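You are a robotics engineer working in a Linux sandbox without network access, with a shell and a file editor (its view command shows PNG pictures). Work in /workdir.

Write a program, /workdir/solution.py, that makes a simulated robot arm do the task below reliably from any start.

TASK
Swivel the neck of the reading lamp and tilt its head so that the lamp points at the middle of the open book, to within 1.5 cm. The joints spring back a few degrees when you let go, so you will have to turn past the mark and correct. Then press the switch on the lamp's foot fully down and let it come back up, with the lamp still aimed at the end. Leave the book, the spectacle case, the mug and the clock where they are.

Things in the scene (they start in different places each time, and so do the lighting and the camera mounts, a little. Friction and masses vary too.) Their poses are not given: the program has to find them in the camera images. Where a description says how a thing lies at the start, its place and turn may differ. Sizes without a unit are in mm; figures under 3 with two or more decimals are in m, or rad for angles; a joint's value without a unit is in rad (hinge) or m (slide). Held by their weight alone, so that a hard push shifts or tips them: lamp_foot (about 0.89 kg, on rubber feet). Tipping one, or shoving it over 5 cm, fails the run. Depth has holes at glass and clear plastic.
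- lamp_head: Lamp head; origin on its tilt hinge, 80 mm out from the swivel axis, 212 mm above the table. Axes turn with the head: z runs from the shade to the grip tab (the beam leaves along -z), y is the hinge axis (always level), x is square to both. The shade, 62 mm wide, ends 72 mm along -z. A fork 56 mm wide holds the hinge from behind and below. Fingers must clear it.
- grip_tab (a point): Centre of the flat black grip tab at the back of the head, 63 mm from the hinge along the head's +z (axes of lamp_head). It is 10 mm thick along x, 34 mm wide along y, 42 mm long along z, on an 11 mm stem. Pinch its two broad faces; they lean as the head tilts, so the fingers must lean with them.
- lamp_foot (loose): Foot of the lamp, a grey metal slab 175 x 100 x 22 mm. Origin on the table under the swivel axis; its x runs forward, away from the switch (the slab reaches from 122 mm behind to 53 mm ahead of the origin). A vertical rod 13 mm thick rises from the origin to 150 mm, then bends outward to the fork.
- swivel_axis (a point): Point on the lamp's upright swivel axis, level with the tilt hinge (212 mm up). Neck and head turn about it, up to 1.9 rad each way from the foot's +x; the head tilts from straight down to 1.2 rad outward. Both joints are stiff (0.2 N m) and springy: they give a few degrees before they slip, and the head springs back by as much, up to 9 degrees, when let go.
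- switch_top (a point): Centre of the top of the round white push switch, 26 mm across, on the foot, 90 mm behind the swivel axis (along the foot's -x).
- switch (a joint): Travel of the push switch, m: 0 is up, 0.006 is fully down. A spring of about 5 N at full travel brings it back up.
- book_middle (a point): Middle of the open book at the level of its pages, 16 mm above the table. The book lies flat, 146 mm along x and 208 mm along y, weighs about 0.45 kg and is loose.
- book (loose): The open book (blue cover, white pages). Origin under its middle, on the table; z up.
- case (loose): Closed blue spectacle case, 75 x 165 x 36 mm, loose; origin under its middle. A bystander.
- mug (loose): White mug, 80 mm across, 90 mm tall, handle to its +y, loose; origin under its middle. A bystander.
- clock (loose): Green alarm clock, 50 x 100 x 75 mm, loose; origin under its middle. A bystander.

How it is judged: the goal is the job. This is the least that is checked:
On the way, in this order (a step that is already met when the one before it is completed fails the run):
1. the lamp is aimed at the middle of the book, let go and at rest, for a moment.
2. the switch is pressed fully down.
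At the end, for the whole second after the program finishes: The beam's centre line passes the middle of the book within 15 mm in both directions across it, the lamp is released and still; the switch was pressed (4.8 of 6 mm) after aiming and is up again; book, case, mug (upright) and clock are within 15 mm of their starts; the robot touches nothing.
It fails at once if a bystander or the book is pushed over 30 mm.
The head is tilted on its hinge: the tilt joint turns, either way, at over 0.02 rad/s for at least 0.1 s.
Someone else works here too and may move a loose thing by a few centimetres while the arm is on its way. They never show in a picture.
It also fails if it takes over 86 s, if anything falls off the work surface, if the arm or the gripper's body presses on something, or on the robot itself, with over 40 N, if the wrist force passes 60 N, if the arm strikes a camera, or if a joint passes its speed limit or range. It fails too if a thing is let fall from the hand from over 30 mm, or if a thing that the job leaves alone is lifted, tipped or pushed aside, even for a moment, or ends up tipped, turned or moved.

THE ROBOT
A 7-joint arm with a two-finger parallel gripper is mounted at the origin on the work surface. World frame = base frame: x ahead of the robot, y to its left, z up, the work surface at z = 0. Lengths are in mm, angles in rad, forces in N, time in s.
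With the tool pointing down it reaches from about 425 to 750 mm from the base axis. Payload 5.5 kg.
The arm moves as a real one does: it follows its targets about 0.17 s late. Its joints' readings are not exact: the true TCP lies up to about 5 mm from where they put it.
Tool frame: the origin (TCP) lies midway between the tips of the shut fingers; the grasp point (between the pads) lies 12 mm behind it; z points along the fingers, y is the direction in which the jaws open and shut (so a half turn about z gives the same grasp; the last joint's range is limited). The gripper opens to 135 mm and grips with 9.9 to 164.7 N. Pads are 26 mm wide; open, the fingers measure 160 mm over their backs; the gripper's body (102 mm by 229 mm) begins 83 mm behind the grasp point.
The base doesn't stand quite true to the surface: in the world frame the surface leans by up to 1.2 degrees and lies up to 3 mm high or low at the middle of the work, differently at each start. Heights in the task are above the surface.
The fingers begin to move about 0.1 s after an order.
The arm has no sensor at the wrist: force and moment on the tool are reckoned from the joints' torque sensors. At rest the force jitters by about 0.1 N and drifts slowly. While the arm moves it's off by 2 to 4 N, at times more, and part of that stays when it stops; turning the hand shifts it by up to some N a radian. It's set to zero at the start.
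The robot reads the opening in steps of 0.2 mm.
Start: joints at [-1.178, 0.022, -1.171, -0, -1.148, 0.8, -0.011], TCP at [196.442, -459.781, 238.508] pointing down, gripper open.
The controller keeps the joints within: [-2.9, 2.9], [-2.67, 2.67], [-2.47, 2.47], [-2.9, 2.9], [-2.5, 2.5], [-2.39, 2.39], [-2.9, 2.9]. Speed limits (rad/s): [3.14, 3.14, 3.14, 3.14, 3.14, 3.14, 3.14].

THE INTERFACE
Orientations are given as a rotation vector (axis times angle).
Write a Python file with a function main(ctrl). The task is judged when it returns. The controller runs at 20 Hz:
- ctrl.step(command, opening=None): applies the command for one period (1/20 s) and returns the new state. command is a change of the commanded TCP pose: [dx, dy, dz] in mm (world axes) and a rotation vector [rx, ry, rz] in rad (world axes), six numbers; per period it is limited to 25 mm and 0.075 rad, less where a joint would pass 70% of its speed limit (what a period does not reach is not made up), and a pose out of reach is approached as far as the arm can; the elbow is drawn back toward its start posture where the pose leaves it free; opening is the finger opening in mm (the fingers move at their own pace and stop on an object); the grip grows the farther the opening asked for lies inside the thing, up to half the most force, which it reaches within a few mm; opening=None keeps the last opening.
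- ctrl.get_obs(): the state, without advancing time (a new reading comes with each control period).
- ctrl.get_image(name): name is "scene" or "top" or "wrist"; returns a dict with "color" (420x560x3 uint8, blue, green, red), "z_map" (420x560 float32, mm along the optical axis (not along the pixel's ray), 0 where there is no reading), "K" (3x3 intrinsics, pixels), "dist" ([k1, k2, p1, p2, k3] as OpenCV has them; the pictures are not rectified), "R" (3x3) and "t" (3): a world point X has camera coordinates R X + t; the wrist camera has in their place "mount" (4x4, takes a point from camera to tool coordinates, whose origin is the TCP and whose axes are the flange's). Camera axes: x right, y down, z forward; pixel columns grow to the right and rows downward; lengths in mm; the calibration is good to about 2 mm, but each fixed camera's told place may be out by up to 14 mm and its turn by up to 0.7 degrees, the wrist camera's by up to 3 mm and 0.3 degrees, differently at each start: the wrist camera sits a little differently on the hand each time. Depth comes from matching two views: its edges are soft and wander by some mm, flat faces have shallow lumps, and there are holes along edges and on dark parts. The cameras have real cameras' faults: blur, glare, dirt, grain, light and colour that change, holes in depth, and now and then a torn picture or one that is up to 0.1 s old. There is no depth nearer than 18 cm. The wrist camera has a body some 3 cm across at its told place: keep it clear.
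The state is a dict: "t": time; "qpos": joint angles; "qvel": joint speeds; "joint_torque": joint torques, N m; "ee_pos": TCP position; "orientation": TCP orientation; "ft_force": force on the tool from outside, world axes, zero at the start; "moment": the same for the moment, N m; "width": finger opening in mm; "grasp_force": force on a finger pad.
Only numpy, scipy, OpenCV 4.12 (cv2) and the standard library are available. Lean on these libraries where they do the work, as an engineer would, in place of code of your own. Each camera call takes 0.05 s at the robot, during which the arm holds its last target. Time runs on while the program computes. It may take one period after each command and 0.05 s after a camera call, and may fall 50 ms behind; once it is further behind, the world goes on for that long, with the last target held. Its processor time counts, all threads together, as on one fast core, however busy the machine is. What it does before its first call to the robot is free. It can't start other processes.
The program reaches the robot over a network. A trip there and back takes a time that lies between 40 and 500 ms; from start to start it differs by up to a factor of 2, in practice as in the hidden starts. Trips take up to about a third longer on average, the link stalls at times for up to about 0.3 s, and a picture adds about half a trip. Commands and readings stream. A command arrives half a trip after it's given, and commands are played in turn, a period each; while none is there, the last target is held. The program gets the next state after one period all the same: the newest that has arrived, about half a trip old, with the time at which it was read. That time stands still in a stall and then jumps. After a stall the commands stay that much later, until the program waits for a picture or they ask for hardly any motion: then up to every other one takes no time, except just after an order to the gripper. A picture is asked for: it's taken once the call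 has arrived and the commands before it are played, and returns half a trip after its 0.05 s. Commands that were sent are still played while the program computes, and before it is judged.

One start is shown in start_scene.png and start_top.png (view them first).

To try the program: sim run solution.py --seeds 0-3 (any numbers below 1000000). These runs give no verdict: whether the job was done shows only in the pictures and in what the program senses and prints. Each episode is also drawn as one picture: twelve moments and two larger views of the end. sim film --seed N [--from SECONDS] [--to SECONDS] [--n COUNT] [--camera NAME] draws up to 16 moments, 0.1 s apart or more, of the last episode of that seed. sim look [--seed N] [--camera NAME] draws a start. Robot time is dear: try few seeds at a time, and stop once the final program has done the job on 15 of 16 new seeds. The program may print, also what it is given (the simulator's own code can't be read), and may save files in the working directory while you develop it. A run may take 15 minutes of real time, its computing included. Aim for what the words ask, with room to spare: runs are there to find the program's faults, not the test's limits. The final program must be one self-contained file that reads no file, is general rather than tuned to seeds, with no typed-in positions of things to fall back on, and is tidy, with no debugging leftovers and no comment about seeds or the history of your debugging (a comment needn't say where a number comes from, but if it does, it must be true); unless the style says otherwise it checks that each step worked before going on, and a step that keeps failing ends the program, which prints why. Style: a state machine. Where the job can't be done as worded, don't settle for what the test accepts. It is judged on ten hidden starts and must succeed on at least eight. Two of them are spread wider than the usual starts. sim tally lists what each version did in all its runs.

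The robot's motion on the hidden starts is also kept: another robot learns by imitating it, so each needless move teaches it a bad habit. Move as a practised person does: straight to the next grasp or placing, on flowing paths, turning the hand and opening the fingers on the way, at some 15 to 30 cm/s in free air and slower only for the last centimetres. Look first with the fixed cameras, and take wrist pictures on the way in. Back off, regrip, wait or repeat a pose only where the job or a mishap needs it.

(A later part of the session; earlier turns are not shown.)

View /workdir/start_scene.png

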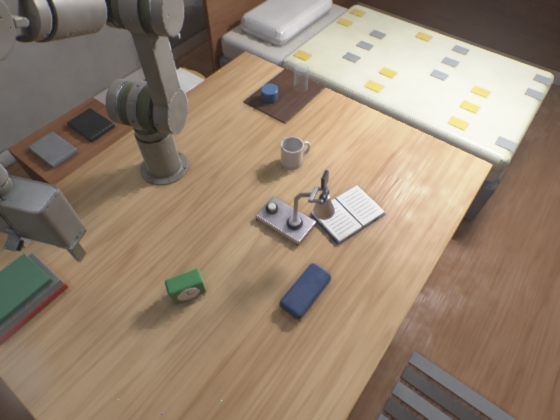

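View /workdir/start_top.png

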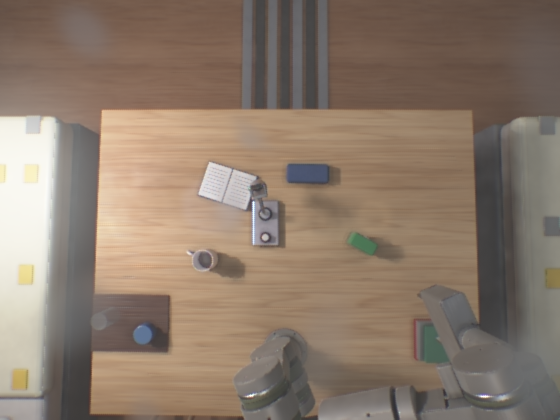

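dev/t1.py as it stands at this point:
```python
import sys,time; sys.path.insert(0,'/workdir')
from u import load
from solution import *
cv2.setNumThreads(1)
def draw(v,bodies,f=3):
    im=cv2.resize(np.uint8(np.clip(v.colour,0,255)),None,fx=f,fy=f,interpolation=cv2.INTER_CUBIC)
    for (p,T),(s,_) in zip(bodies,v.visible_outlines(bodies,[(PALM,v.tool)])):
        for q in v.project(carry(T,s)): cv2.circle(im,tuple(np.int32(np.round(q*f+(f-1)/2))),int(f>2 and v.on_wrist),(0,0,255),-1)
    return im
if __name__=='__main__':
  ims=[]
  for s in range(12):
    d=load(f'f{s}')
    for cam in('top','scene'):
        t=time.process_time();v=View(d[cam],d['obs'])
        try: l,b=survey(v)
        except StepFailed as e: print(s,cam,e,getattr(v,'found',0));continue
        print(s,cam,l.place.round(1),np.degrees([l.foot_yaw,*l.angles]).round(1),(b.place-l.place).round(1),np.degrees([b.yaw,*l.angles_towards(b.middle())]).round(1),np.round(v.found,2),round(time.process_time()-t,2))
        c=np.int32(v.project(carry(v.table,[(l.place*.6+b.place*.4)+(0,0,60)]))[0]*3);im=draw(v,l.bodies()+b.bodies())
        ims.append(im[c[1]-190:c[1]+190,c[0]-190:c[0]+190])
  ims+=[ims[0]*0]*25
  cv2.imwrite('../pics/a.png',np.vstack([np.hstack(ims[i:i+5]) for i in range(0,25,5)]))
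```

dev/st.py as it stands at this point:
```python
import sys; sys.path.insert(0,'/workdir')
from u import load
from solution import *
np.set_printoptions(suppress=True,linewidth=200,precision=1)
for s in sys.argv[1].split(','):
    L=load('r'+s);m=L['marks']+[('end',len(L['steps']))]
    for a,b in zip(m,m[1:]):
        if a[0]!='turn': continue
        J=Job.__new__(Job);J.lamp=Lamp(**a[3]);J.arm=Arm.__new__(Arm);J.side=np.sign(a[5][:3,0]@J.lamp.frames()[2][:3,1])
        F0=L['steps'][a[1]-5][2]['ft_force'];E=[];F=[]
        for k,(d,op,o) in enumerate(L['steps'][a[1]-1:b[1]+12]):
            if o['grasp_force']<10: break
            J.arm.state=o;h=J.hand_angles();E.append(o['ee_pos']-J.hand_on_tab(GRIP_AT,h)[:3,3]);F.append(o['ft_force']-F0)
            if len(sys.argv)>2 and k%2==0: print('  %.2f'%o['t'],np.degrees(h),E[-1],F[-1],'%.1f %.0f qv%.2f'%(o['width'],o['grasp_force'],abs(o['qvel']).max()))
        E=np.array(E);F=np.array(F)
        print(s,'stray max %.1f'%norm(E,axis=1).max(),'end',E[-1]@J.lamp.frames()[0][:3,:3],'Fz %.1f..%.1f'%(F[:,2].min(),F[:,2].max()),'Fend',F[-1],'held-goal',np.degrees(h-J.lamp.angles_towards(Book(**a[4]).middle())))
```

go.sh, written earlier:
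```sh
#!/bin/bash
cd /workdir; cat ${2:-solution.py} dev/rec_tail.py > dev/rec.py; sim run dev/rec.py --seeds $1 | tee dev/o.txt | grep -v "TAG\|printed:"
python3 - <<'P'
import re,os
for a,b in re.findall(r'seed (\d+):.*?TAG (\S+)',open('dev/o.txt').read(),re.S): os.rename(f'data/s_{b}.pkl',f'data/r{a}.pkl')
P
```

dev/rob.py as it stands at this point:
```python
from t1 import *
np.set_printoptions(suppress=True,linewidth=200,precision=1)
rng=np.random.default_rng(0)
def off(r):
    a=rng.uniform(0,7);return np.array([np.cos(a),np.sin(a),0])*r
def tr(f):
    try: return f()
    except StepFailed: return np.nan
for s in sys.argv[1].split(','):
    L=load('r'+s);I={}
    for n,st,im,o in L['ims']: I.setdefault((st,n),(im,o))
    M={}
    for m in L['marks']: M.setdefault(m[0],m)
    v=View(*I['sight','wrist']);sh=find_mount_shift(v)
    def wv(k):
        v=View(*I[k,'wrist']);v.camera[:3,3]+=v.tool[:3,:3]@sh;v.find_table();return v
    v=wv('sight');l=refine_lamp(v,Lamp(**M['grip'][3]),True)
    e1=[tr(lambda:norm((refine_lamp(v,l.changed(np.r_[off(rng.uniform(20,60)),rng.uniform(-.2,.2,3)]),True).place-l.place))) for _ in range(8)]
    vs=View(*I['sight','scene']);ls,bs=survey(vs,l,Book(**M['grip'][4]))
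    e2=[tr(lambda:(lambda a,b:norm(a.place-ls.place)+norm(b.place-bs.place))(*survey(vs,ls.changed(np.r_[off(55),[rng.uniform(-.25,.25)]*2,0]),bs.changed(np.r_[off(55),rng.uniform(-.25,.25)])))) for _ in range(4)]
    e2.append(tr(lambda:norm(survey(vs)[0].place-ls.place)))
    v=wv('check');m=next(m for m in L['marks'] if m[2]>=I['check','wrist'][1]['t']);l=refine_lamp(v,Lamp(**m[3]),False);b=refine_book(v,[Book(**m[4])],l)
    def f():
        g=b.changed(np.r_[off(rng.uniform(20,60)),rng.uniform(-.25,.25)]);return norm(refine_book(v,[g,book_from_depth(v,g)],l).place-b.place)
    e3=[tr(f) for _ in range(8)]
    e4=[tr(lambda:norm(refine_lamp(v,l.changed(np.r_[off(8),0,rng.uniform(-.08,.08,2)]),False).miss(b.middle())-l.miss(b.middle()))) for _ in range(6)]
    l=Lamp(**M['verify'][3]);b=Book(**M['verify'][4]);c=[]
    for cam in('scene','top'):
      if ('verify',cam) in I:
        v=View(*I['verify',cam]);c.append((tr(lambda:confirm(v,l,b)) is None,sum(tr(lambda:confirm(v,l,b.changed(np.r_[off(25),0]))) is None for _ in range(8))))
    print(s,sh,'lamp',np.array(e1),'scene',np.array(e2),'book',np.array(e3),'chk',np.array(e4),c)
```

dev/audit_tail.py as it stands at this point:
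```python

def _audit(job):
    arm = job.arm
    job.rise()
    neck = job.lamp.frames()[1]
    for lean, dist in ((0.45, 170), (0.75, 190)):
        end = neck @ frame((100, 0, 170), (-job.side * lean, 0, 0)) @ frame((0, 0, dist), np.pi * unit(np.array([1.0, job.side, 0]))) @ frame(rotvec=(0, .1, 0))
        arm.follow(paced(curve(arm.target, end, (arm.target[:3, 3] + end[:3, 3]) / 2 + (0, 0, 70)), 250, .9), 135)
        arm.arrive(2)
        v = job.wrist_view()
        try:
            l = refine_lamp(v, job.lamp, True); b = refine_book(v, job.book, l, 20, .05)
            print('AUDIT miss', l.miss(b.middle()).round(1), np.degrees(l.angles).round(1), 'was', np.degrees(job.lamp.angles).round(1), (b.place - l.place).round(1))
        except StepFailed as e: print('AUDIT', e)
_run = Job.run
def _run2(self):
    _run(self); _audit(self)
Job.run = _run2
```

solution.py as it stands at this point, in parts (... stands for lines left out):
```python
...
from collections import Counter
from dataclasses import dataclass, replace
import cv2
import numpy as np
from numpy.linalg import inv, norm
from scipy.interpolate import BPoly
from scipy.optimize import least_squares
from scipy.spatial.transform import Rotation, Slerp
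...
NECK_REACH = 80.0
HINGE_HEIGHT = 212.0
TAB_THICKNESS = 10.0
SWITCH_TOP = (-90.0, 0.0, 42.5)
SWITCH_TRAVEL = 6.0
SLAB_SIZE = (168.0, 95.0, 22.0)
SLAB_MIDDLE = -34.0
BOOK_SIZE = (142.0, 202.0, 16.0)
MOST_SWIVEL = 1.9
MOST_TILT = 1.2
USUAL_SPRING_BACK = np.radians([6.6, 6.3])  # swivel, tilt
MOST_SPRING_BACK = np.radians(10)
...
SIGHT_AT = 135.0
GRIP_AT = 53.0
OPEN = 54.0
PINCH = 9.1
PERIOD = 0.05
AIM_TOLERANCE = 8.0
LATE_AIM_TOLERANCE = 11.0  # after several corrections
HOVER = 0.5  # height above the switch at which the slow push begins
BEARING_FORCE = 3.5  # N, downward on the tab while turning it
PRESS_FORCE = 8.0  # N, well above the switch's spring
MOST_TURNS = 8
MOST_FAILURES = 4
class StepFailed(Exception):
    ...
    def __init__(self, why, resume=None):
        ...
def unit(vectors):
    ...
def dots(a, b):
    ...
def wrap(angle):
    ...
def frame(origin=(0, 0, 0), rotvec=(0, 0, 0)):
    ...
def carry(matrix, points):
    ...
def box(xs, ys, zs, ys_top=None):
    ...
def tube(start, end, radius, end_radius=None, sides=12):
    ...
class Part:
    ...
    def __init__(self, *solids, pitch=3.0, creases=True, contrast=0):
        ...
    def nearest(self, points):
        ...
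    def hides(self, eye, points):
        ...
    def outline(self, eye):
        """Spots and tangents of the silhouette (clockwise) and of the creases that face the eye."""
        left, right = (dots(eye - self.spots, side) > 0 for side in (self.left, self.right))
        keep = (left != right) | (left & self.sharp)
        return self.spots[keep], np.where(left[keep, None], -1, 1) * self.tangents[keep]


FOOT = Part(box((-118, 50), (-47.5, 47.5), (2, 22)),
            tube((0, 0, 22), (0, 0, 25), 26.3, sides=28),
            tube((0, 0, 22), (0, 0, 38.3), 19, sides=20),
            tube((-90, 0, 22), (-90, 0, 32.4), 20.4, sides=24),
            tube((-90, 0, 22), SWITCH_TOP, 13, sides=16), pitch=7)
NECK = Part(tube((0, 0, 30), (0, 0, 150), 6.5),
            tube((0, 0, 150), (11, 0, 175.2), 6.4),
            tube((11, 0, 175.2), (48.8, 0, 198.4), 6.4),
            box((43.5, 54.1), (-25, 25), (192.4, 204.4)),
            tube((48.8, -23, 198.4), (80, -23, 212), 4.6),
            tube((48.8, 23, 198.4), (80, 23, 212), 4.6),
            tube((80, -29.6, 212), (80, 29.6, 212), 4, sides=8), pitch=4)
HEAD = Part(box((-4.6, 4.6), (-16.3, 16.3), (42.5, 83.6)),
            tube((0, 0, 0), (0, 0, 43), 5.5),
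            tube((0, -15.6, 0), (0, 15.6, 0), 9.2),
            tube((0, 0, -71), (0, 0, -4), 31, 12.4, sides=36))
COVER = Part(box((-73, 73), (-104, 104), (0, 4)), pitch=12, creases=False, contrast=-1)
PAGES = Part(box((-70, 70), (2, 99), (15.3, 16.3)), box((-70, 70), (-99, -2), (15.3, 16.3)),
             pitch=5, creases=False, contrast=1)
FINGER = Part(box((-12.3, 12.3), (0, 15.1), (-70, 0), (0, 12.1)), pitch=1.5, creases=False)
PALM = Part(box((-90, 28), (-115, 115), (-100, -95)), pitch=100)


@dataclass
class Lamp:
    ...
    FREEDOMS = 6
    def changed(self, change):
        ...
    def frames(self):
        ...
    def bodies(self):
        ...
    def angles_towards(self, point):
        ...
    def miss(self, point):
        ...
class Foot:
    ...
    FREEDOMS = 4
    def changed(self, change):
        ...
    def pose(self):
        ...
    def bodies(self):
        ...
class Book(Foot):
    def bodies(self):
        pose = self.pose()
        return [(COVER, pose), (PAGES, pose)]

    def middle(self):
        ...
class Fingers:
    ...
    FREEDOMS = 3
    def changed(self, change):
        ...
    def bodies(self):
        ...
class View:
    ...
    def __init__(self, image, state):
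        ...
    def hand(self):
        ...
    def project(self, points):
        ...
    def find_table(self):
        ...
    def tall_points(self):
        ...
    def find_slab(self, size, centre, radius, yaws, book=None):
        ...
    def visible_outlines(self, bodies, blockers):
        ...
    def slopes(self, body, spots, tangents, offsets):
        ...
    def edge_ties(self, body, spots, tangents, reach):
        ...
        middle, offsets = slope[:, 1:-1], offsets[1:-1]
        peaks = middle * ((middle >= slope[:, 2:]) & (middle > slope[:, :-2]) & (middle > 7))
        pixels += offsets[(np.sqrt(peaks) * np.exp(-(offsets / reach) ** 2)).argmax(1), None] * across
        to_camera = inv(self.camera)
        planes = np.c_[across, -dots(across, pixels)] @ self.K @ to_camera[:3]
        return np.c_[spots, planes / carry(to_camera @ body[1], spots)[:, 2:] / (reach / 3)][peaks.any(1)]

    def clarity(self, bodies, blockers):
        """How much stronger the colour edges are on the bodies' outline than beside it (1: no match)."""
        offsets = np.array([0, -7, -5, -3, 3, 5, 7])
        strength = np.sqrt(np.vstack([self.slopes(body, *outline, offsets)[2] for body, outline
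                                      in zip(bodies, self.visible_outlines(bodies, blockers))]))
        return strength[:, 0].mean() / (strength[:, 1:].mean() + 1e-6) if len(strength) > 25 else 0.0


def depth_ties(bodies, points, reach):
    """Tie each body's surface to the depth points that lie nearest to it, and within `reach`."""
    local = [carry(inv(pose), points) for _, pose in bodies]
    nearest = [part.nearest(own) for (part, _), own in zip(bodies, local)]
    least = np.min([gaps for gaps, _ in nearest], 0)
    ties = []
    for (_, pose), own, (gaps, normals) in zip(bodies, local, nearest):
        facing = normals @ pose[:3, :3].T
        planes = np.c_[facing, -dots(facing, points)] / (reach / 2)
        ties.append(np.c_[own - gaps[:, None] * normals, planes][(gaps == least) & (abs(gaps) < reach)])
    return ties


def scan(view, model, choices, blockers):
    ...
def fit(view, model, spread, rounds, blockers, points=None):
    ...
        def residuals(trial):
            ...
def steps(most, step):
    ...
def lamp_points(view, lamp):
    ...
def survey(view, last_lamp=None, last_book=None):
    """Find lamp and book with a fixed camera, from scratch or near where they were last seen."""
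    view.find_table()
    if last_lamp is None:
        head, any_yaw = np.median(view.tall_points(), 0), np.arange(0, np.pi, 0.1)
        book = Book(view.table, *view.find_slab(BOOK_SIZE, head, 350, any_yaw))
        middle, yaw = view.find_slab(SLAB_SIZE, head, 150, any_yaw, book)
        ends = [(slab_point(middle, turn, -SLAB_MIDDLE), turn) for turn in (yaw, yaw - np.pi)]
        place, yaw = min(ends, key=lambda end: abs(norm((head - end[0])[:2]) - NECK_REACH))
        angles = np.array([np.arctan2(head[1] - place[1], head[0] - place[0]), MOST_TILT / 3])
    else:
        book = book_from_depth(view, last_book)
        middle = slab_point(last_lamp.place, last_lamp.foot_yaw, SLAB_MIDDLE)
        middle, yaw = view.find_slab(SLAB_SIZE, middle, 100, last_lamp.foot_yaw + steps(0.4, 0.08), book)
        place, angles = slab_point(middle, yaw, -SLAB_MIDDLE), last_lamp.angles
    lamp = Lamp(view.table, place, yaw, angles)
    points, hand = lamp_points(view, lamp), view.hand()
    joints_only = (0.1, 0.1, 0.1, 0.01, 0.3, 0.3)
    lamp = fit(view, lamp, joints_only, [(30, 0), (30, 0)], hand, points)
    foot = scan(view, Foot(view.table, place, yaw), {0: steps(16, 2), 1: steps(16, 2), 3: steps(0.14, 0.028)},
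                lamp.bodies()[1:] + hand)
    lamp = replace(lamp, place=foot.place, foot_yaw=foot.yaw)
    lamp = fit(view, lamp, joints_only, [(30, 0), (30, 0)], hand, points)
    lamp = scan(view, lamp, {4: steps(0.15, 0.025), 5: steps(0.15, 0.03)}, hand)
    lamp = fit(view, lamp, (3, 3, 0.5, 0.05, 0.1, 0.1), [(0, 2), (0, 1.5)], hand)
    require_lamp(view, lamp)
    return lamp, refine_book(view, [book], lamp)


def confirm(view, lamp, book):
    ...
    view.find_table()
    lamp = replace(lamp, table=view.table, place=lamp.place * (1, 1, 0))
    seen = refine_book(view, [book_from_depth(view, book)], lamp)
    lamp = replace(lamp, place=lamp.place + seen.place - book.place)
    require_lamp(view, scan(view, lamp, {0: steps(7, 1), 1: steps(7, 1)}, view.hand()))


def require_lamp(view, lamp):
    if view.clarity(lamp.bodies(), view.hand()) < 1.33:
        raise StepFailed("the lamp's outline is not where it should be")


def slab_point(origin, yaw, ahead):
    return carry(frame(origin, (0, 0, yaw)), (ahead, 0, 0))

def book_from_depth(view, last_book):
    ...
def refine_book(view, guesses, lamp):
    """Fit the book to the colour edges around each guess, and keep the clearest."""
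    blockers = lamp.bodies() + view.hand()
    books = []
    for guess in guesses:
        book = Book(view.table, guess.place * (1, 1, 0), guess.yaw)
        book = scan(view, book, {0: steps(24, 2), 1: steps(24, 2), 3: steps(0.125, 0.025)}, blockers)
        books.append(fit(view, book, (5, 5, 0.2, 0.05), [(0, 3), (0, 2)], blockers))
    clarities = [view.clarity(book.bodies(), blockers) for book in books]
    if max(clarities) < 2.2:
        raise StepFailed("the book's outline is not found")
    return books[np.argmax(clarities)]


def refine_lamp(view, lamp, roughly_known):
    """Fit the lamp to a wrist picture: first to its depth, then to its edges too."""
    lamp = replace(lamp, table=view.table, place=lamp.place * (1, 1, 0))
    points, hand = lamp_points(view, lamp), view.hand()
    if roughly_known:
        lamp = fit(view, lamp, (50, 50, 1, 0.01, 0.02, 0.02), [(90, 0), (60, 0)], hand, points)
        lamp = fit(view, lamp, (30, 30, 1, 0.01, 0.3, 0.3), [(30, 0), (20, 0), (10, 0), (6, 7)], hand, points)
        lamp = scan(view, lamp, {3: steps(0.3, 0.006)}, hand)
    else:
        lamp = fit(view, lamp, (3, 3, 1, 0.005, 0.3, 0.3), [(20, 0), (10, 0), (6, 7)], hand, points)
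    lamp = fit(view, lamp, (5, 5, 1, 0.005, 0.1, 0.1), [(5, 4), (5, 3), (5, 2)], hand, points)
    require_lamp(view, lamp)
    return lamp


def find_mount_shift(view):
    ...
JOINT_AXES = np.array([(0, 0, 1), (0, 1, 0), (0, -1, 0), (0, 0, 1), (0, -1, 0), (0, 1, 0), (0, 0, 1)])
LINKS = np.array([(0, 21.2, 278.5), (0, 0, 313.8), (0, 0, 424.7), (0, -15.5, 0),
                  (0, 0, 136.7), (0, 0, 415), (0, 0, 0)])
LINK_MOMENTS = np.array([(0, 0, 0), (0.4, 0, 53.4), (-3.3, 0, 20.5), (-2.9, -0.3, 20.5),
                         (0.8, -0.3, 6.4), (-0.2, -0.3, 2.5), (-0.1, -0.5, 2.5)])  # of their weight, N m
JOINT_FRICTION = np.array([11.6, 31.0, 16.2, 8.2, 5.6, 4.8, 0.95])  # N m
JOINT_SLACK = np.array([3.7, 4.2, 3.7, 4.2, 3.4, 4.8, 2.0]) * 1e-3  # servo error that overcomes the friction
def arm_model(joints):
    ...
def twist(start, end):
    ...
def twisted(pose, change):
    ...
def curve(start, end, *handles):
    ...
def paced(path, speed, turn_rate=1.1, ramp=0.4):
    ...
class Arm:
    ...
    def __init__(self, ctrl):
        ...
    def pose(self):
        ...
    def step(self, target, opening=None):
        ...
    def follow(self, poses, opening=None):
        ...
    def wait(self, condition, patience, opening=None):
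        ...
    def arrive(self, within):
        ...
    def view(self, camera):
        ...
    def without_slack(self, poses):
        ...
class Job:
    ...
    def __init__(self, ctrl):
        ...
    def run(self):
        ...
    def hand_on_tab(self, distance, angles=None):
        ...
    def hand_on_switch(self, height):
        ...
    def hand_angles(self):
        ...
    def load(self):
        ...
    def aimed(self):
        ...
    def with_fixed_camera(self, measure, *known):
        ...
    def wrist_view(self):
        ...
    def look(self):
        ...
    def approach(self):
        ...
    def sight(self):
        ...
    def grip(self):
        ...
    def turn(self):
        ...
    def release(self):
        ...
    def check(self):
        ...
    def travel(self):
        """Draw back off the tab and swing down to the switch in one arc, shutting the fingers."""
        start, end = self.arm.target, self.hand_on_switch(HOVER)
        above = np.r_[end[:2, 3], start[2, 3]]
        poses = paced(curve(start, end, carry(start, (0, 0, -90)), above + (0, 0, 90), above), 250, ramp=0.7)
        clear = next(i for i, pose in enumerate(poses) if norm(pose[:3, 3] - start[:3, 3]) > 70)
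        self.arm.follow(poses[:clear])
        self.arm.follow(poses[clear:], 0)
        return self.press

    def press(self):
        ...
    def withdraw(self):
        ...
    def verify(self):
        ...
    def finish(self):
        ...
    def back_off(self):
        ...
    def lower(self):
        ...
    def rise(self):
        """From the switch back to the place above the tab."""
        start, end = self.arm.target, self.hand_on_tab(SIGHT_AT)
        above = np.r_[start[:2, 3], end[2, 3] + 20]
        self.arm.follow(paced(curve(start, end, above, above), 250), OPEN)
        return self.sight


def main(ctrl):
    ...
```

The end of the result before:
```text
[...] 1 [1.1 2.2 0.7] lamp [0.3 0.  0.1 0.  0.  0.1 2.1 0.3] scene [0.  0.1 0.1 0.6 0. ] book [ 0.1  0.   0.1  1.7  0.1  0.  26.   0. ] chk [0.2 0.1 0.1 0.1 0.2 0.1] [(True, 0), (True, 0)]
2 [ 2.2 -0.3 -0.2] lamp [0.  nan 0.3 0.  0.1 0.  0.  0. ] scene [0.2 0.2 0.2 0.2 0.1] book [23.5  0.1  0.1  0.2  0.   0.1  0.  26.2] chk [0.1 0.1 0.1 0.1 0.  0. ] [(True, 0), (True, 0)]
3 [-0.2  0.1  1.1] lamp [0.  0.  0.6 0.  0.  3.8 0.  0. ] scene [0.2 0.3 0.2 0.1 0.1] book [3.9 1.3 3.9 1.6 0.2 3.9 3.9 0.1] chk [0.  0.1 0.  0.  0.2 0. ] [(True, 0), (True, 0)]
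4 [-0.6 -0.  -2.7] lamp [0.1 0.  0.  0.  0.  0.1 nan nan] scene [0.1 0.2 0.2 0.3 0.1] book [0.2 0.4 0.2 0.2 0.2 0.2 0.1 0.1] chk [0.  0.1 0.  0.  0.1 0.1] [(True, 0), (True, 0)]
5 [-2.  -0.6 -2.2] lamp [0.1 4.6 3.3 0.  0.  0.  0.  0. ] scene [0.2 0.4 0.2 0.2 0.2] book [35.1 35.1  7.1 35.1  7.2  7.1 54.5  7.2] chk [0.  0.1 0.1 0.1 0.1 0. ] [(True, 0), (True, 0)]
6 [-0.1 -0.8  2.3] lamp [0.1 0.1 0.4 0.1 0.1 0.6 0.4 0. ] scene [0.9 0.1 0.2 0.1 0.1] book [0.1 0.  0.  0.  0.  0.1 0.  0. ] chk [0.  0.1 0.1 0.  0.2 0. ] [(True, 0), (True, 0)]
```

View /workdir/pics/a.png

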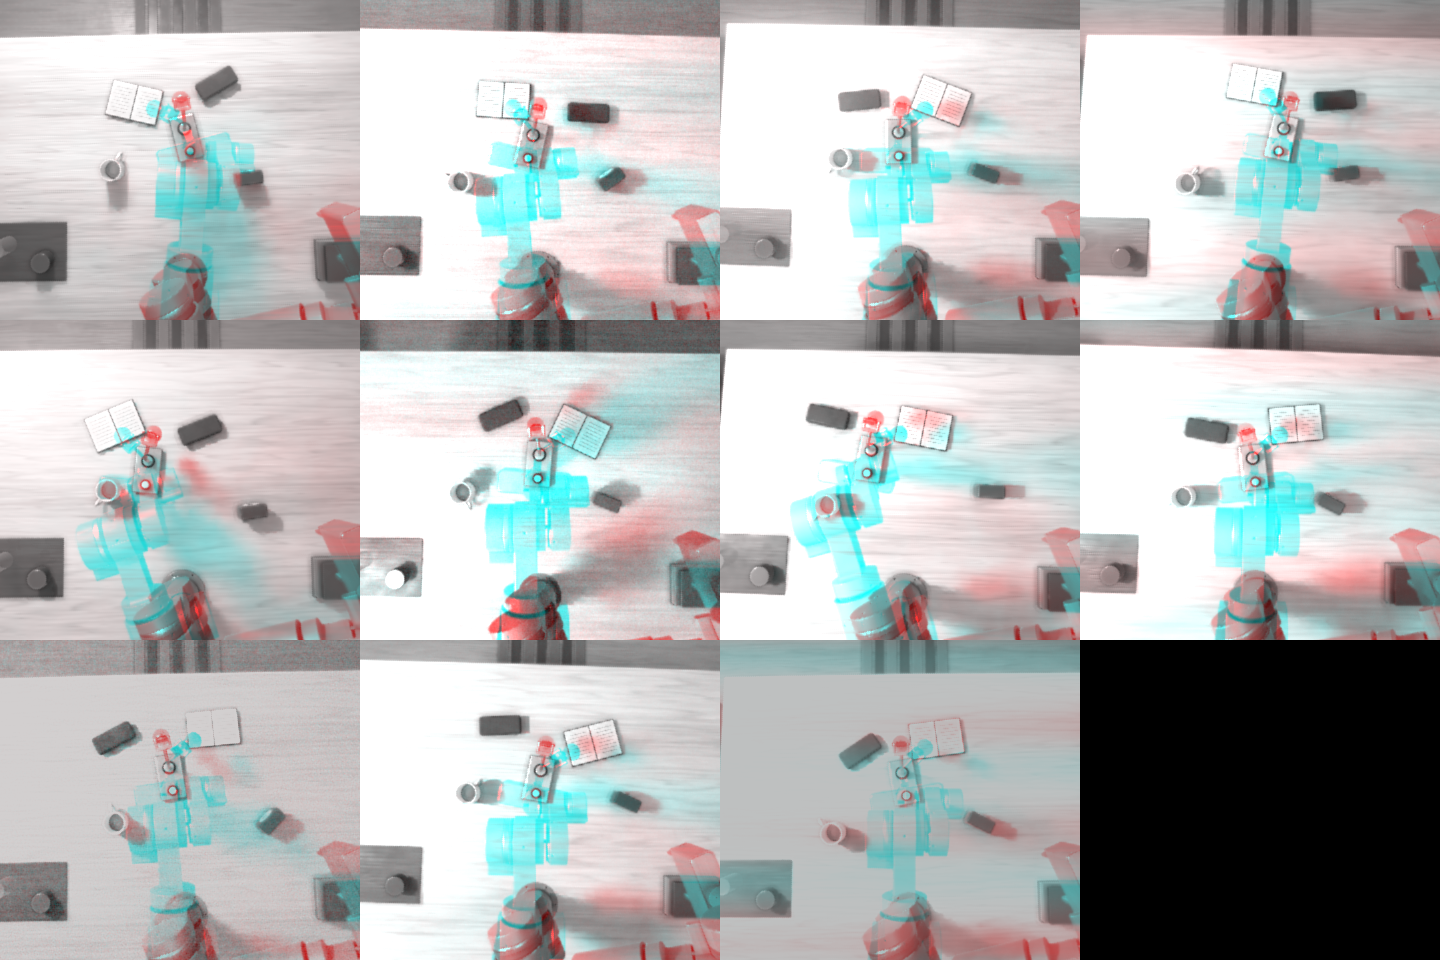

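```bash
cd /workdir; python3 - <<'E'
s=open('solution.py').read()
def rep(a,b):
    global s
    assert s.count(a)==1,(a,s.count(a)); s=s.replace(a,b)
def span(a,b,new):
    global s
    i=s.index(a);j=s.index(b,i);s=s[:i]+new+s[j:]
span("    def clarity(self","def depth_ties",'''    def edge_strength(self, bodies, blockers):
        """The mean strength of the colour edges on the bodies' outline, and beside it."""
        offsets = np.array([0, -7, -5, -3, 3, 5, 7])
        strength = np.sqrt(np.vstack([self.slopes(body, *outline, offsets)[2] for body, outline
                                      in zip(bodies, self.visible_outlines(bodies, blockers))]))
        return (strength[:, 0].mean(), strength[:, 1:].mean()) if len(strength) > 25 else (0, 0)

    def clarity(self, bodies, blockers):
        """How well the outline stands out: about 1 if it does not match the picture."""
        on, beside = self.edge_strength(bodies, blockers)
        return on / (beside + 1e-6)


''')
span("    clarities = [","def refine_lamp",'''    book = max(books, key=lambda book: view.edge_strength(book.bodies(), blockers)[0])
    if view.clarity(book.bodies(), blockers) < 2.2:
        raise StepFailed("the book's outline is not found")
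    return book


''')
span("    if roughly_known:","    require_lamp(view, lamp)\n    return lamp\n",'''    if roughly_known:
        lamp = fit(view, lamp, (50, 50, 1, 0.01, 0.02, 0.02), [(90, 0), (60, 0), (40, 0)], hand, points)
    lamp = fit(view, lamp, (20, 20, 1, 0.005, 0.3, 0.3), [(25, 0), (15, 0), (10, 0), (8, 0), (6, 7)], hand, points)
    if roughly_known:
        lamp = scan(view, lamp, {3: steps(0.3, 0.006)}, hand)
    lamp = fit(view, lamp, (5, 5, 1, 0.005, 0.1, 0.1), [(5, 6), (5, 4), (5, 3), (5, 2)], hand, points)
''')
open('solution.py','w').write(s)
r=open('dev/rob.py').read()
r=r.replace("    e3=[tr(f) for _ in range(8)]","    e3=[tr(f) for _ in range(8)]+[tr(lambda:norm(refine_book(v,[g:=b.changed(np.r_[off(8),rng.uniform(-.04,.04)]),book_from_depth(v,g)],l).place-b.place)) for _ in range(4)]+[norm(book_from_depth(v,b).place-b.place)]")
open('dev/rob.py','w').write(r)
E
cd dev; export OMP_NUM_THREADS=1 OPENBLAS_NUM_THREADS=1; for k in 1,2,3 4,5,6 7,8,9 10,11; do python3 rob.py $k & done; wait
```

```text
10 [ 1.4  2.1 -1.1] lamp [0.  0.1 0.4 0.2 0.  0.  0.1 0.3] scene [0.3 0.1 0.3 0.3 0.2] book [0.1 0.2 0.1 0.  0.2 0.1 0.1 0.  0.  0.1 0.  0.1 4. ] chk [0.2 0.1 0.1 0.1 0.1 0.1] [(True, 0), (True, 0)]
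11 [ 2.3 -0.9  0.1] lamp [0.  0.  0.  0.  0.1 0.  0.  0. ] scene [0.3 0.1 0.2 0.1 0.1] book [0.1 0.1 0.1 0.  0.  0.1 0.  0.1 0.2 0.4 0.3 0.2 4. ] chk [0.1 0.  0.  0.1 0.1 0.1] [(True, 0), (True, 0)]
1 [1.1 2.2 0.7] lamp [0.3 0.  0.2 0.  0.  0.1 0.4 0.1] scene [0.2 0.2 0.1 0.6 0.1] book [0.1 0.  0.1 1.7 0.1 0.  0.1 0.  0.1 0.  0.  1.1 5.7] chk [0.1 0.1 0.1 0.1 0.1 0. ] [(True, 0), (True, 0)]
2 [ 2.2 -0.3 -0.2] lamp [0.  0.1 0.1 0.  0.  0.7 0.1 0. ] scene [0.1 0.1 0.1 0.1 0.1] book [0.1 0.1 0.1 0.1 0.1 0.1 0.1 0.1 0.1 0.  0.1 0.1 4. ] chk [0.1 0.1 0.  0.1 0.1 0. ] [(True, 0), (True, 0)]
3 [-0.2  0.1  1.1] lamp [0.2 0.3 0.  0.3 0.  0.  0.  0.3] scene [0.3 0.3 0.3 0.3 0.1] book [0.1 3.9 3.9 0.1 0.1 0.1 3.9 3.9 0.6 3.9 0.1 0.4 4. ] chk [0.  0.  0.  0.  0.  0.1] [(True, 0), (True, 0)]
4 [-0.6 -0.  -2.7] lamp [0.  0.  0.  0.1 0.  0.1 0.1 0.1] scene [0.1 0.2 0.1 0.3 0. ] book [0.2 0.4 0.2 0.2 0.2 0.2 0.1 0.1 0.1 0.1 0.1 0.1 5.7] chk [0.1 0.  0.1 0.  0.1 0.1] [(True, 0), (True, 0)]
5 [-2.  -0.6 -2.2] lamp [0.  0.1 0.1 0.  0.1 0.2 0.  0. ] scene [0.4 0.5 0.1 0.5 0. ] book [7.2 7.1 7.1 0.2 7.2 0.5 7.2 7.2 7.  7.1 7.1 0.4 5.7] chk [0.  0.2 0.1 0.  0.1 0.1] [(True, 0), (True, 0)]
6 [-0.1 -0.8  2.3] lamp [0.2 0.3 0.  0.1 0.1 0.  0.1 0.3] scene [0.1 0.2 0.5 0.2 0.1] book [0.  0.1 0.1 0.  0.  0.1 0.1 0.1 0.1 0.1 0.1 0.1 0.1] chk [0.  0.  0.1 0.1 0.  0. ] [(True, 0), (True, 0)]
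7 [-0.   0.8  0.9] lamp [0.1 0.8 0.1 0.  0.  0.1 0.2 0.9] scene [0.2 0.1 0.1 0.6 0.2] book [2.  0.7 0.1 2.1 0.7 0.7 2.  1.9 0.  0.6 1.  1.1 4. ] chk [0.  0.  0.1 0.  0.  0. ] [(True, 0), (True, 0)]
8 [0.6 1.1 1.3] lamp [0.  0.1 0.  0.1 0.2 0.1 0.  0. ] scene [0.1 0.5 0.3 0.2 0.3] book [0.1 0.1 0.5 0.2 0.1 0.1 0.1 0.1 0.1 0.1 0.1 0.3 4. ] chk [0.1 0.1 0.1 0.1 0.1 0.1] [(True, 0), (True, 0)]
9 [-0.2 -1.2  1.3] lamp [0.1 0.1 0.1 0.1 0.  0.  0.  0.2] scene [0.3 0.3 0.2 0.2 0.1] book [0.1 0.1 0.1 0.  0.  0.1 0.1 0.1 0.1 0.  0.  0.  4. ] chk [0.1 0.  0.1 0.1 0.1 0.1] [(True, 0), (True, 0)]
```

```bash
cd /workdir; cp solution.py dev/sol_v3.py; cat > dev/bk.py <<'E'
from t1 import *
import solution as S
np.set_printoptions(suppress=True,linewidth=200,precision=1)
BLOCK=Part(box((-70,70),(-99,99),(4,15.3)),pitch=5,creases=False,contrast=1)
C2=Part(box((-73,73),(-104,104),(0,4)),pitch=6,creases=False,contrast=-1)
C3=Part(box((-72.5,72.5),(-103.5,103.5),(1,4)),pitch=6,creases=False,contrast=-1)
var={'old':[COVER,PAGES],'blk':[COVER,PAGES,BLOCK],'blkc3':[C3,PAGES,BLOCK]}
rng=np.random.default_rng(0)
for s in sys.argv[1].split(','):
    L=load('r'+s);V=[]
    for n,st,im,o in L['ims']:
        if st not in('sight','check'): continue
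        m=next(m for m in L['marks'] if m[2]>=o['t']);l=Lamp(**m[3]);b=Book(**m[4]);v=View(im,o)
        if n=='wrist': v.find_table();l2=refine_lamp(v,l,True);b=b.changed(np.r_[l2.place-l.place,0]);l=l2
        else: l,b=survey(v,l,b)
        V.append((v,l,b))
    out=''
    for k,ps in var.items():
        Book.bodies=lambda self:[(p,self.pose()) for p in ps];out+=f'{s} {k:6s}'
        for v,l,b in V[:3]:
            B=[refine_book(v,[b.changed(np.r_[rng.uniform(-8,8,2),0,rng.uniform(-.04,.04)]) for _ in range(1+v.on_wrist)],l) for _ in range(5)]
            R=np.array([(x.place-l.place)[:2] for x in B]);out+=f' {R.mean(0)} sp{np.ptp(R,axis=0).max():.1f} c{v.clarity(B[0].bodies(),l.bodies()+v.hand()):.1f} |'
        out+='\n'
    print(out,end='')
E
cd dev; sed -i 's/blockers) < 2.2/blockers) < 1.8/' ../solution.py; export OMP_NUM_THREADS=1 OPENBLAS_NUM_THREADS=1; for k in 1,2,3 4,5,6 7,8,9 0,10,11; do python3 bk.py $k & done; wait
```

```text
0 old    [177.5 143.9] sp0.6 c7.1 | [176.5 145.7] sp0.1 c8.9 | [176.5 145.8] sp0.1 c6.5 |
0 blk    [176.1 144.4] sp1.8 c7.2 | [176.7 145.7] sp0.1 c7.8 | [176.8 145.8] sp0.0 c4.4 |
0 blkc3  [177.3 144. ] sp1.6 c5.5 | [176.3 145.5] sp0.1 c6.3 | [176.2 145.7] sp0.1 c4.4 |
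10 old    [ 114.5 -203.4] sp0.3 c7.1 | [ 114.8 -203. ] sp0.1 c8.2 | [ 115.5 -202.1] sp0.2 c5.6 |
10 blk    [ 114.2 -202.9] sp0.7 c8.0 | [ 114.6 -202.9] sp0.0 c10.0 | [ 116.4 -202.1] sp0.3 c4.4 |
10 blkc3  [ 115.1 -203. ] sp1.0 c6.4 | [ 114.6 -203. ] sp0.1 c8.4 | [ 115.9 -202.3] sp0.3 c4.2 |
11 old    [ 137.6 -136.2] sp0.2 c8.5 | [ 136.2 -137.1] sp0.1 c8.9 | [ 138.6 -137.4] sp0.4 c5.5 |
11 blk    [ 137.2 -135.7] sp0.2 c8.8 | [ 136.1 -137. ] sp0.1 c8.7 | [ 139.2 -137.1] sp0.1 c4.3 |
11 blkc3  [ 138.1 -135.9] sp0.6 c7.0 | [ 135.6 -137. ] sp0.0 c8.0 | [ 138.9 -137.2] sp0.7 c4.1 |
7 old    [  90.7 -197.6] sp0.1 c9.5 | [  92.6 -197.1] sp0.0 c7.7 | [  95.6 -196.1] sp2.7 c5.3 |
7 blk    [  90.8 -196.9] sp0.2 c8.2 | [  92.7 -197. ] sp0.1 c7.6 | [  97.4 -196.7] sp0.2 c4.0 |
7 blkc3  [  91.5 -197.5] sp0.1 c6.6 | [  91.7 -196.8] sp0.1 c7.9 | [  96.7 -196.7] sp0.4 c3.9 |
8 old    [ 138.9 -164.8] sp0.2 c9.2 | [ 140.3 -166. ] sp0.1 c8.0 | [ 139.5 -164.3] sp0.5 c5.5 |
8 blk    [ 138.6 -164.2] sp0.3 c8.1 | [ 140.4 -165.8] sp0.1 c9.0 | [ 140.2 -164.4] sp0.1 c3.8 |
8 blkc3  [ 140.1 -164.4] sp0.1 c6.5 | [ 140.5 -165.9] sp0.2 c7.7 | [ 139.5 -164.7] sp0.8 c3.9 |
9 old    [ 156. -176.] sp0.2 c10.6 | [ 155.6 -176.3] sp0.2 c9.1 | [ 155.  -175.8] sp0.2 c5.0 |
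9 blk    [ 155.6 -175.6] sp0.1 c11.4 | [ 156.  -176.2] sp0.1 c10.2 | [ 155.9 -176. ] sp0.2 c3.5 |
9 blkc3  [ 156.5 -175.8] sp0.1 c8.2 | [ 154.9 -176.4] sp1.1 c8.6 | [ 155.8 -175.9] sp0.1 c3.3 |
1 old    [110.1 192.7] sp0.1 c11.7 | [107.3 194.4] sp0.2 c5.8 | [112.4 193. ] sp2.0 c3.6 |
1 blk    [109.3 193.2] sp0.2 c10.3 | [107.4 194.5] sp0.1 c5.8 | [112.6 193.3] sp0.2 c2.8 |
1 blkc3  [109.9 192.8] sp0.1 c8.7 | [107.5 194.3] sp0.1 c5.5 | [112.4 192.7] sp2.4 c2.7 |
2 old    [139.1 117.6] sp0.3 c8.0 | [139.5 117.5] sp0.1 c6.0 | [139.1 116.6] sp0.1 c4.5 |
2 blk    [138.3 118.3] sp0.4 c7.0 | [140.1 117.5] sp0.2 c5.5 | [139.8 116.5] sp0.2 c3.2 |
2 blkc3  [139.6 117.9] sp0.2 c5.7 | [139.2 117.5] sp1.9 c4.9 | [139.5 116.5] sp0.1 c3.0 |
3 old    [ 131.8 -163.4] sp0.1 c8.9 | [ 130.8 -163.2] sp0.1 c8.0 | [ 130.5 -162.5] sp1.7 c4.6 |
3 blk    [ 131.8 -163.1] sp0.1 c8.0 | [ 131.  -163.4] sp0.1 c7.9 | [ 131.4 -162.8] sp0.2 c3.8 |
3 blkc3  [ 132.5 -163.5] sp0.1 c6.5 | [ 130.8 -163.2] sp0.1 c7.3 | [ 130.9 -162.7] sp0.1 c3.9 |
4 old    [176.9 116.8] sp0.1 c9.1 | [176.2 116.7] sp0.0 c6.8 | [176.7 116.7] sp0.2 c5.4 |
4 blk    [176.5 117.5] sp0.7 c7.6 | [176.7 116.6] sp0.1 c6.5 | [177.2 116.6] sp0.1 c3.9 |
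4 blkc3  [177.3 117. ] sp0.2 c6.2 | [176.  116.6] sp0.2 c6.1 | [176.6 116.6] sp0.2 c3.8 |
5 old    [138.7 129.5] sp0.3 c7.9 | [140.1 128.9] sp0.1 c6.5 | [135.2 126.4] sp0.1 c3.4 |
5 blk    [138.7 130.3] sp0.1 c8.0 | [140.7 129.2] sp0.7 c7.5 | [141.1 128.8] sp0.1 c3.2 |
5 blkc3  [138.9 129.8] sp0.1 c6.6 | [140.5 129. ] sp0.4 c6.1 | [141.  128.7] sp0.2 c2.9 |
6 old    [  95.5 -154.8] sp0.2 c8.9 | [  94.1 -154.8] sp0.1 c10.4 | [  92.  -152.9] sp0.1 c6.5 |
6 blk    [  94.  -153.9] sp0.2 c8.7 | [  94.2 -154.9] sp0.1 c12.0 | [  94.9 -154.5] sp0.2 c5.0 |
6 blkc3  [  94.9 -154.5] sp0.4 c6.8 | [  94.2 -154.8] sp0.0 c9.9 | [  93.9 -154.1] sp1.9 c4.6 |
```

```bash
cd /workdir; python3 - <<'E'
s=open('solution.py').read()
def rep(a,b):
    global s
    assert s.count(a)==1,(a,s.count(a)); s=s.replace(a,b)
rep("COVER = Part(box((-73, 73), (-104, 104), (0, 4)), pitch=12, creases=False, contrast=-1)\n","COVER = Part(box((-72.5, 72.5), (-103.5, 103.5), (1, 4)), pitch=6, creases=False, contrast=-1)\nPAGE_BLOCK = Part(box((-70, 70), (-99, 99), (4, 15.3)), pitch=5, creases=False, contrast=1)\n")
rep("[(COVER, pose), (PAGES, pose)]","[(COVER, pose), (PAGE_BLOCK, pose), (PAGES, pose)]")
rep("blockers) < 1.8","blockers) < 1.7")
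rep("{0: steps(24, 2), 1: steps(24, 2), 3: steps(0.125, 0.025)}","{0: steps(18, 2), 1: steps(18, 2), 3: steps(0.125, 0.025)}")
rep('''        poses = paced(curve(start, end, carry(start, (0, 0, -90)), above + (0, 0, 90), above), 250, ramp=0.7)
''','''        handles = self.hand_on_tab(GRIP_AT + 95)[:3, 3], above + (0, 0, 90), above
        poses = paced(curve(start, end, *handles), 250, ramp=0.7)
''')
rep("        above = np.r_[end[:2, 3], start[2, 3]]\n","        above = carry(end, (0, 0, end[2, 3] - start[2, 3]))\n")
rep("        above = np.r_[start[:2, 3], end[2, 3] + 20]\n","        above = carry(start, (0, 0, start[2, 3] - end[2, 3] - 40))\n")
open('solution.py','w').write(s)
E
cat > dev/cl2.py <<'E'
import sys; sys.path.insert(0,'/workdir')
from solution import *
np.set_printoptions(suppress=True,precision=0)
BODY=Part(box((-36,36),(-115,115),(-230,-95)),box((-68,-30),(-15,15),(-130,-95)),tube((0,0,-420),(0,0,-230),40),pitch=100)
class C:
    def get_obs(s): return dict(t=0,ee_pos=np.zeros(3),orientation=np.zeros(3))
for sw in (15,40,65,90,105):
  for ti in (15,30,45,58):
    J=Job(C());J.side=1;J.switch_level=42.5;J.lamp=l=Lamp(np.eye(4),np.array([520.,0,0]),0,np.radians([sw,ti]));J.arm.target=J.hand_on_tab(GRIP_AT,l.angles+USUAL_SPRING_BACK)
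    P=np.vstack([carry(T,p.spots) for p,T in l.bodies()[1:]])[::2];out=[];w=[OPEN]
    def follow(ps,o=None):
        for i,T in enumerate(ps):
            if o is not None: w[0]+=np.clip(o-w[0],-9.5,9.5)
            R.append([p.nearest(carry(inv(U),P))[0].min() for p,U in Fingers(T,w[0],np.zeros(3)).bodies()+[(BODY,T)]]);J.arm.target=T
    J.arm.follow=follow
    for f in(J.travel,J.rise):
        R=[];f();out.append(np.min(R,0));J.arm.target=J.hand_on_switch(30)
    print(sw,ti,*out)
S=frame((196,-460,238),(-1.7302,-2.6209,0))
for sw in(-60,-20,20,40,60):
  for side in(1,-1):
    J.side=side;J.lamp.angles=np.radians([sw,10]);p=curve(S,J.hand_on_tab(SIGHT_AT));print(sw,side,np.array([np.degrees(np.arctan2(T[1,0],T[0,0]))%360 for T in p[::13]]))
E
python3 dev/cl2.py
cat > dev/fault_tail.py <<'E'

_n = Counter()
def _wrap(name, f):
    def g(self):
        _n[name] += 1
        if name == 'verify' and _n[name] == 1: raise StepFailed('injected', self.rise)
        if name == 'release' and _n[name] == 2: raise StepFailed('injected', self.back_off)
        r = f(self)
        if name == 'look': self.lamp = self.lamp.changed(np.array([20, 30, 0, .15, .15, 0]))
        if name == 'sight' and _n[name] == 1: self.book = self.book.changed(np.array([32, 14 * self.side, 0, .1]))
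        return r
    g.__name__ = name
    setattr(Job, name, g)
for _k in ('look', 'sight', 'verify', 'release'): _wrap(_k, getattr(Job, _k))
E
cat solution.py dev/fault_tail.py dev/audit_tail.py | sed 's/^    job.rise()/    pass/' > dev/flt.py; dev/go.sh 12-13 dev/flt.py | grep -v drawn; cd dev; python3 st.py 12,13
```

```text
15 15 [10. 23. 21.] [51. 51. 23.]
15 30 [12. 24. 21.] [51. 51. 23.]
15 45 [13. 22. 21.] [51. 51. 23.]
15 58 [13. 10. 21.] [51. 51. 23.]
40 15 [11. 24. 21.] [51. 51. 22.]
40 30 [12. 24. 21.] [51. 51. 22.]
40 45 [13. 22. 21.] [51. 51. 22.]
40 58 [13. 10. 21.] [51. 51. 22.]
65 15 [12. 24. 21.] [51. 51. 22.]
65 30 [12. 24. 21.] [51. 51. 22.]
65 45 [13. 22. 21.] [51. 51. 22.]
65 58 [13. 10. 21.] [51. 51. 22.]
90 15 [12. 24. 21.] [51. 51. 21.]
90 30 [12. 23. 21.] [51. 51. 21.]
90 45 [13. 21. 19.] [51. 51. 20.]
90 58 [13. 10. 18.] [49. 49. 19.]
105 15 [12. 24.  5.] [34. 47. 11.]
105 30 [12. 22.  1.] [38. 47.  7.]
105 45 [13. 19.  0.] [38. 47.  1.]
105 58 [13. 10.  4.] [38. 39.  3.]
-60 1 [113.  99.  86.  72.  58.  45.  31.]
-60 -1 [113. 129. 145. 161. 177. 193. 209.]
-20 1 [113. 106.  99.  92.  85.  78.  71.]
-20 -1 [113. 136. 158. 181. 203. 226. 248.]
20 1 [113. 113. 112. 112. 111. 111. 110.]
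20 -1 [113. 142. 171. 200. 230. 259. 288.]
40 1 [113. 116. 119. 121. 124. 127. 130.]
40 -1 [113. 145. 178. 210. 243. 275. 308.]
60 1 [113. 119. 125. 131. 137. 143. 150.]
60 -1 [113. 149. 184. 220. 256. 292. 327.]
seed 12: stopped at 24.48 s: the program stopped with an error, or used up its computing time (24.48 s, 0.88 s of it while the program computed)
  peaks (forces smoothed over 0.04 s; joint_speed as a share of its limit): {'wrist_N': 16.67, 'joint_speed': 0.44}
    Traceback (most recent call last):
      File "/workdir/dev/rec.py", line 953, in main
        try: _main(Rec())
             ~~~~~^^^^^^^
      File "/workdir/dev/rec.py", line 901, in main
        Job(ctrl).run()
        ~~~~~~~~~~~~~^^
      File "/workdir/dev/rec.py", line 932, in _run2
        _run(self); _audit(self)
                    ~~~~~~^^^^^^
      File "/workdir/dev/rec.py", line 927, in _audit
        l = refine_lamp(v, job.lamp, True); b = refine_book(v, job.book, l, 20, .05)
                                                ~~~~~~~~~~~^^^^^^^^^^^^^^^^^^^^^^^^^
    TypeError: refine_book() takes 3 positional arguments but 5 were given
    Turn 1: the joints sprang back [6.4 6.7] degrees; the beam is off by [-20.3 -19.9] mm.
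    release: injected
    verify: injected
    Done: the lamp points at the book and its switch was pressed.
    look@0.0 approach@0.3 sight@3.6 grip@4.6 turn@6.3 release@8.9 check@9.4 grip@9.8 turn@11.1 release@12.6 back_off@12.6 sight@14.0 travel@14.7 press@17.1 withdraw@19.0 verify@19.7 rise@19.7 sight@21.6
    qmax [1.18 0.47 1.69 0.73 1.24 1.22 1.27]
seed 13: stopped at 24.01 s: the program stopped with an error, or used up its computing time (24.01 s, 0.91 s of it while the program computed)
  peaks (forces smoothed over 0.04 s; joint_speed as a share of its limit): {'wrist_N': 20.33, 'joint_speed': 0.5}
    Traceback (most recent call last):
      File "/workdir/dev/rec.py", line 953, in main
        try: _main(Rec())
             ~~~~~^^^^^^^
      File "/workdir/dev/rec.py", line 901, in main
        Job(ctrl).run()
        ~~~~~~~~~~~~~^^
      File "/workdir/dev/rec.py", line 932, in _run2
        _run(self); _audit(self)
                    ~~~~~~^^^^^^
      File "/workdir/dev/rec.py", line 927, in _audit
        l = refine_lamp(v, job.lamp, True); b = refine_book(v, job.book, l, 20, .05)
                                                ~~~~~~~~~~~^^^^^^^^^^^^^^^^^^^^^^^^^
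    TypeError: refine_book() takes 3 positional arguments but 5 were given
    Turn 1: the joints sprang back [6.6 5.3] degrees; the beam is off by [-29.7   9.4] mm.
    release: injected
    verify: injected
    Done: the lamp points at the book and its switch was pressed.
    look@0.0 approach@0.3 sight@3.1 grip@4.0 turn@5.7 release@8.4 check@9.0 grip@9.6 turn@10.8 release@12.3 back_off@12.3 sight@13.5 travel@14.6 press@16.9 withdraw@18.3 verify@19.0 rise@19.0 sight@20.9
    qmax [1.18 0.51 1.86 0.74 1.29 0.93 1.99]
2 run
12 stray max 3.4 end [-1.1  1.9 -1.6] Fz -2.1..5.8 Fend [ 0.3 -3.6  4.1] held-goal [-6.3  6.2]
12 stray max 1.5 end [ 1.1 -1.  -0.2] Fz -2.0..6.9 Fend [ 2.2 -0.3  6.9] held-goal [-6.7 -6.4]
13 stray max 3.9 end [ 2.7 -0.5  2.7] Fz 1.6..9.5 Fend [4.2 0.1 9.3] held-goal [6.6 6.4]
13 stray max 2.1 end [-0.4  0.6 -0.9] Fz -5.4..7.5 Fend [0.8 1.3 2. ] held-goal [ 6.6 -5.9]
```

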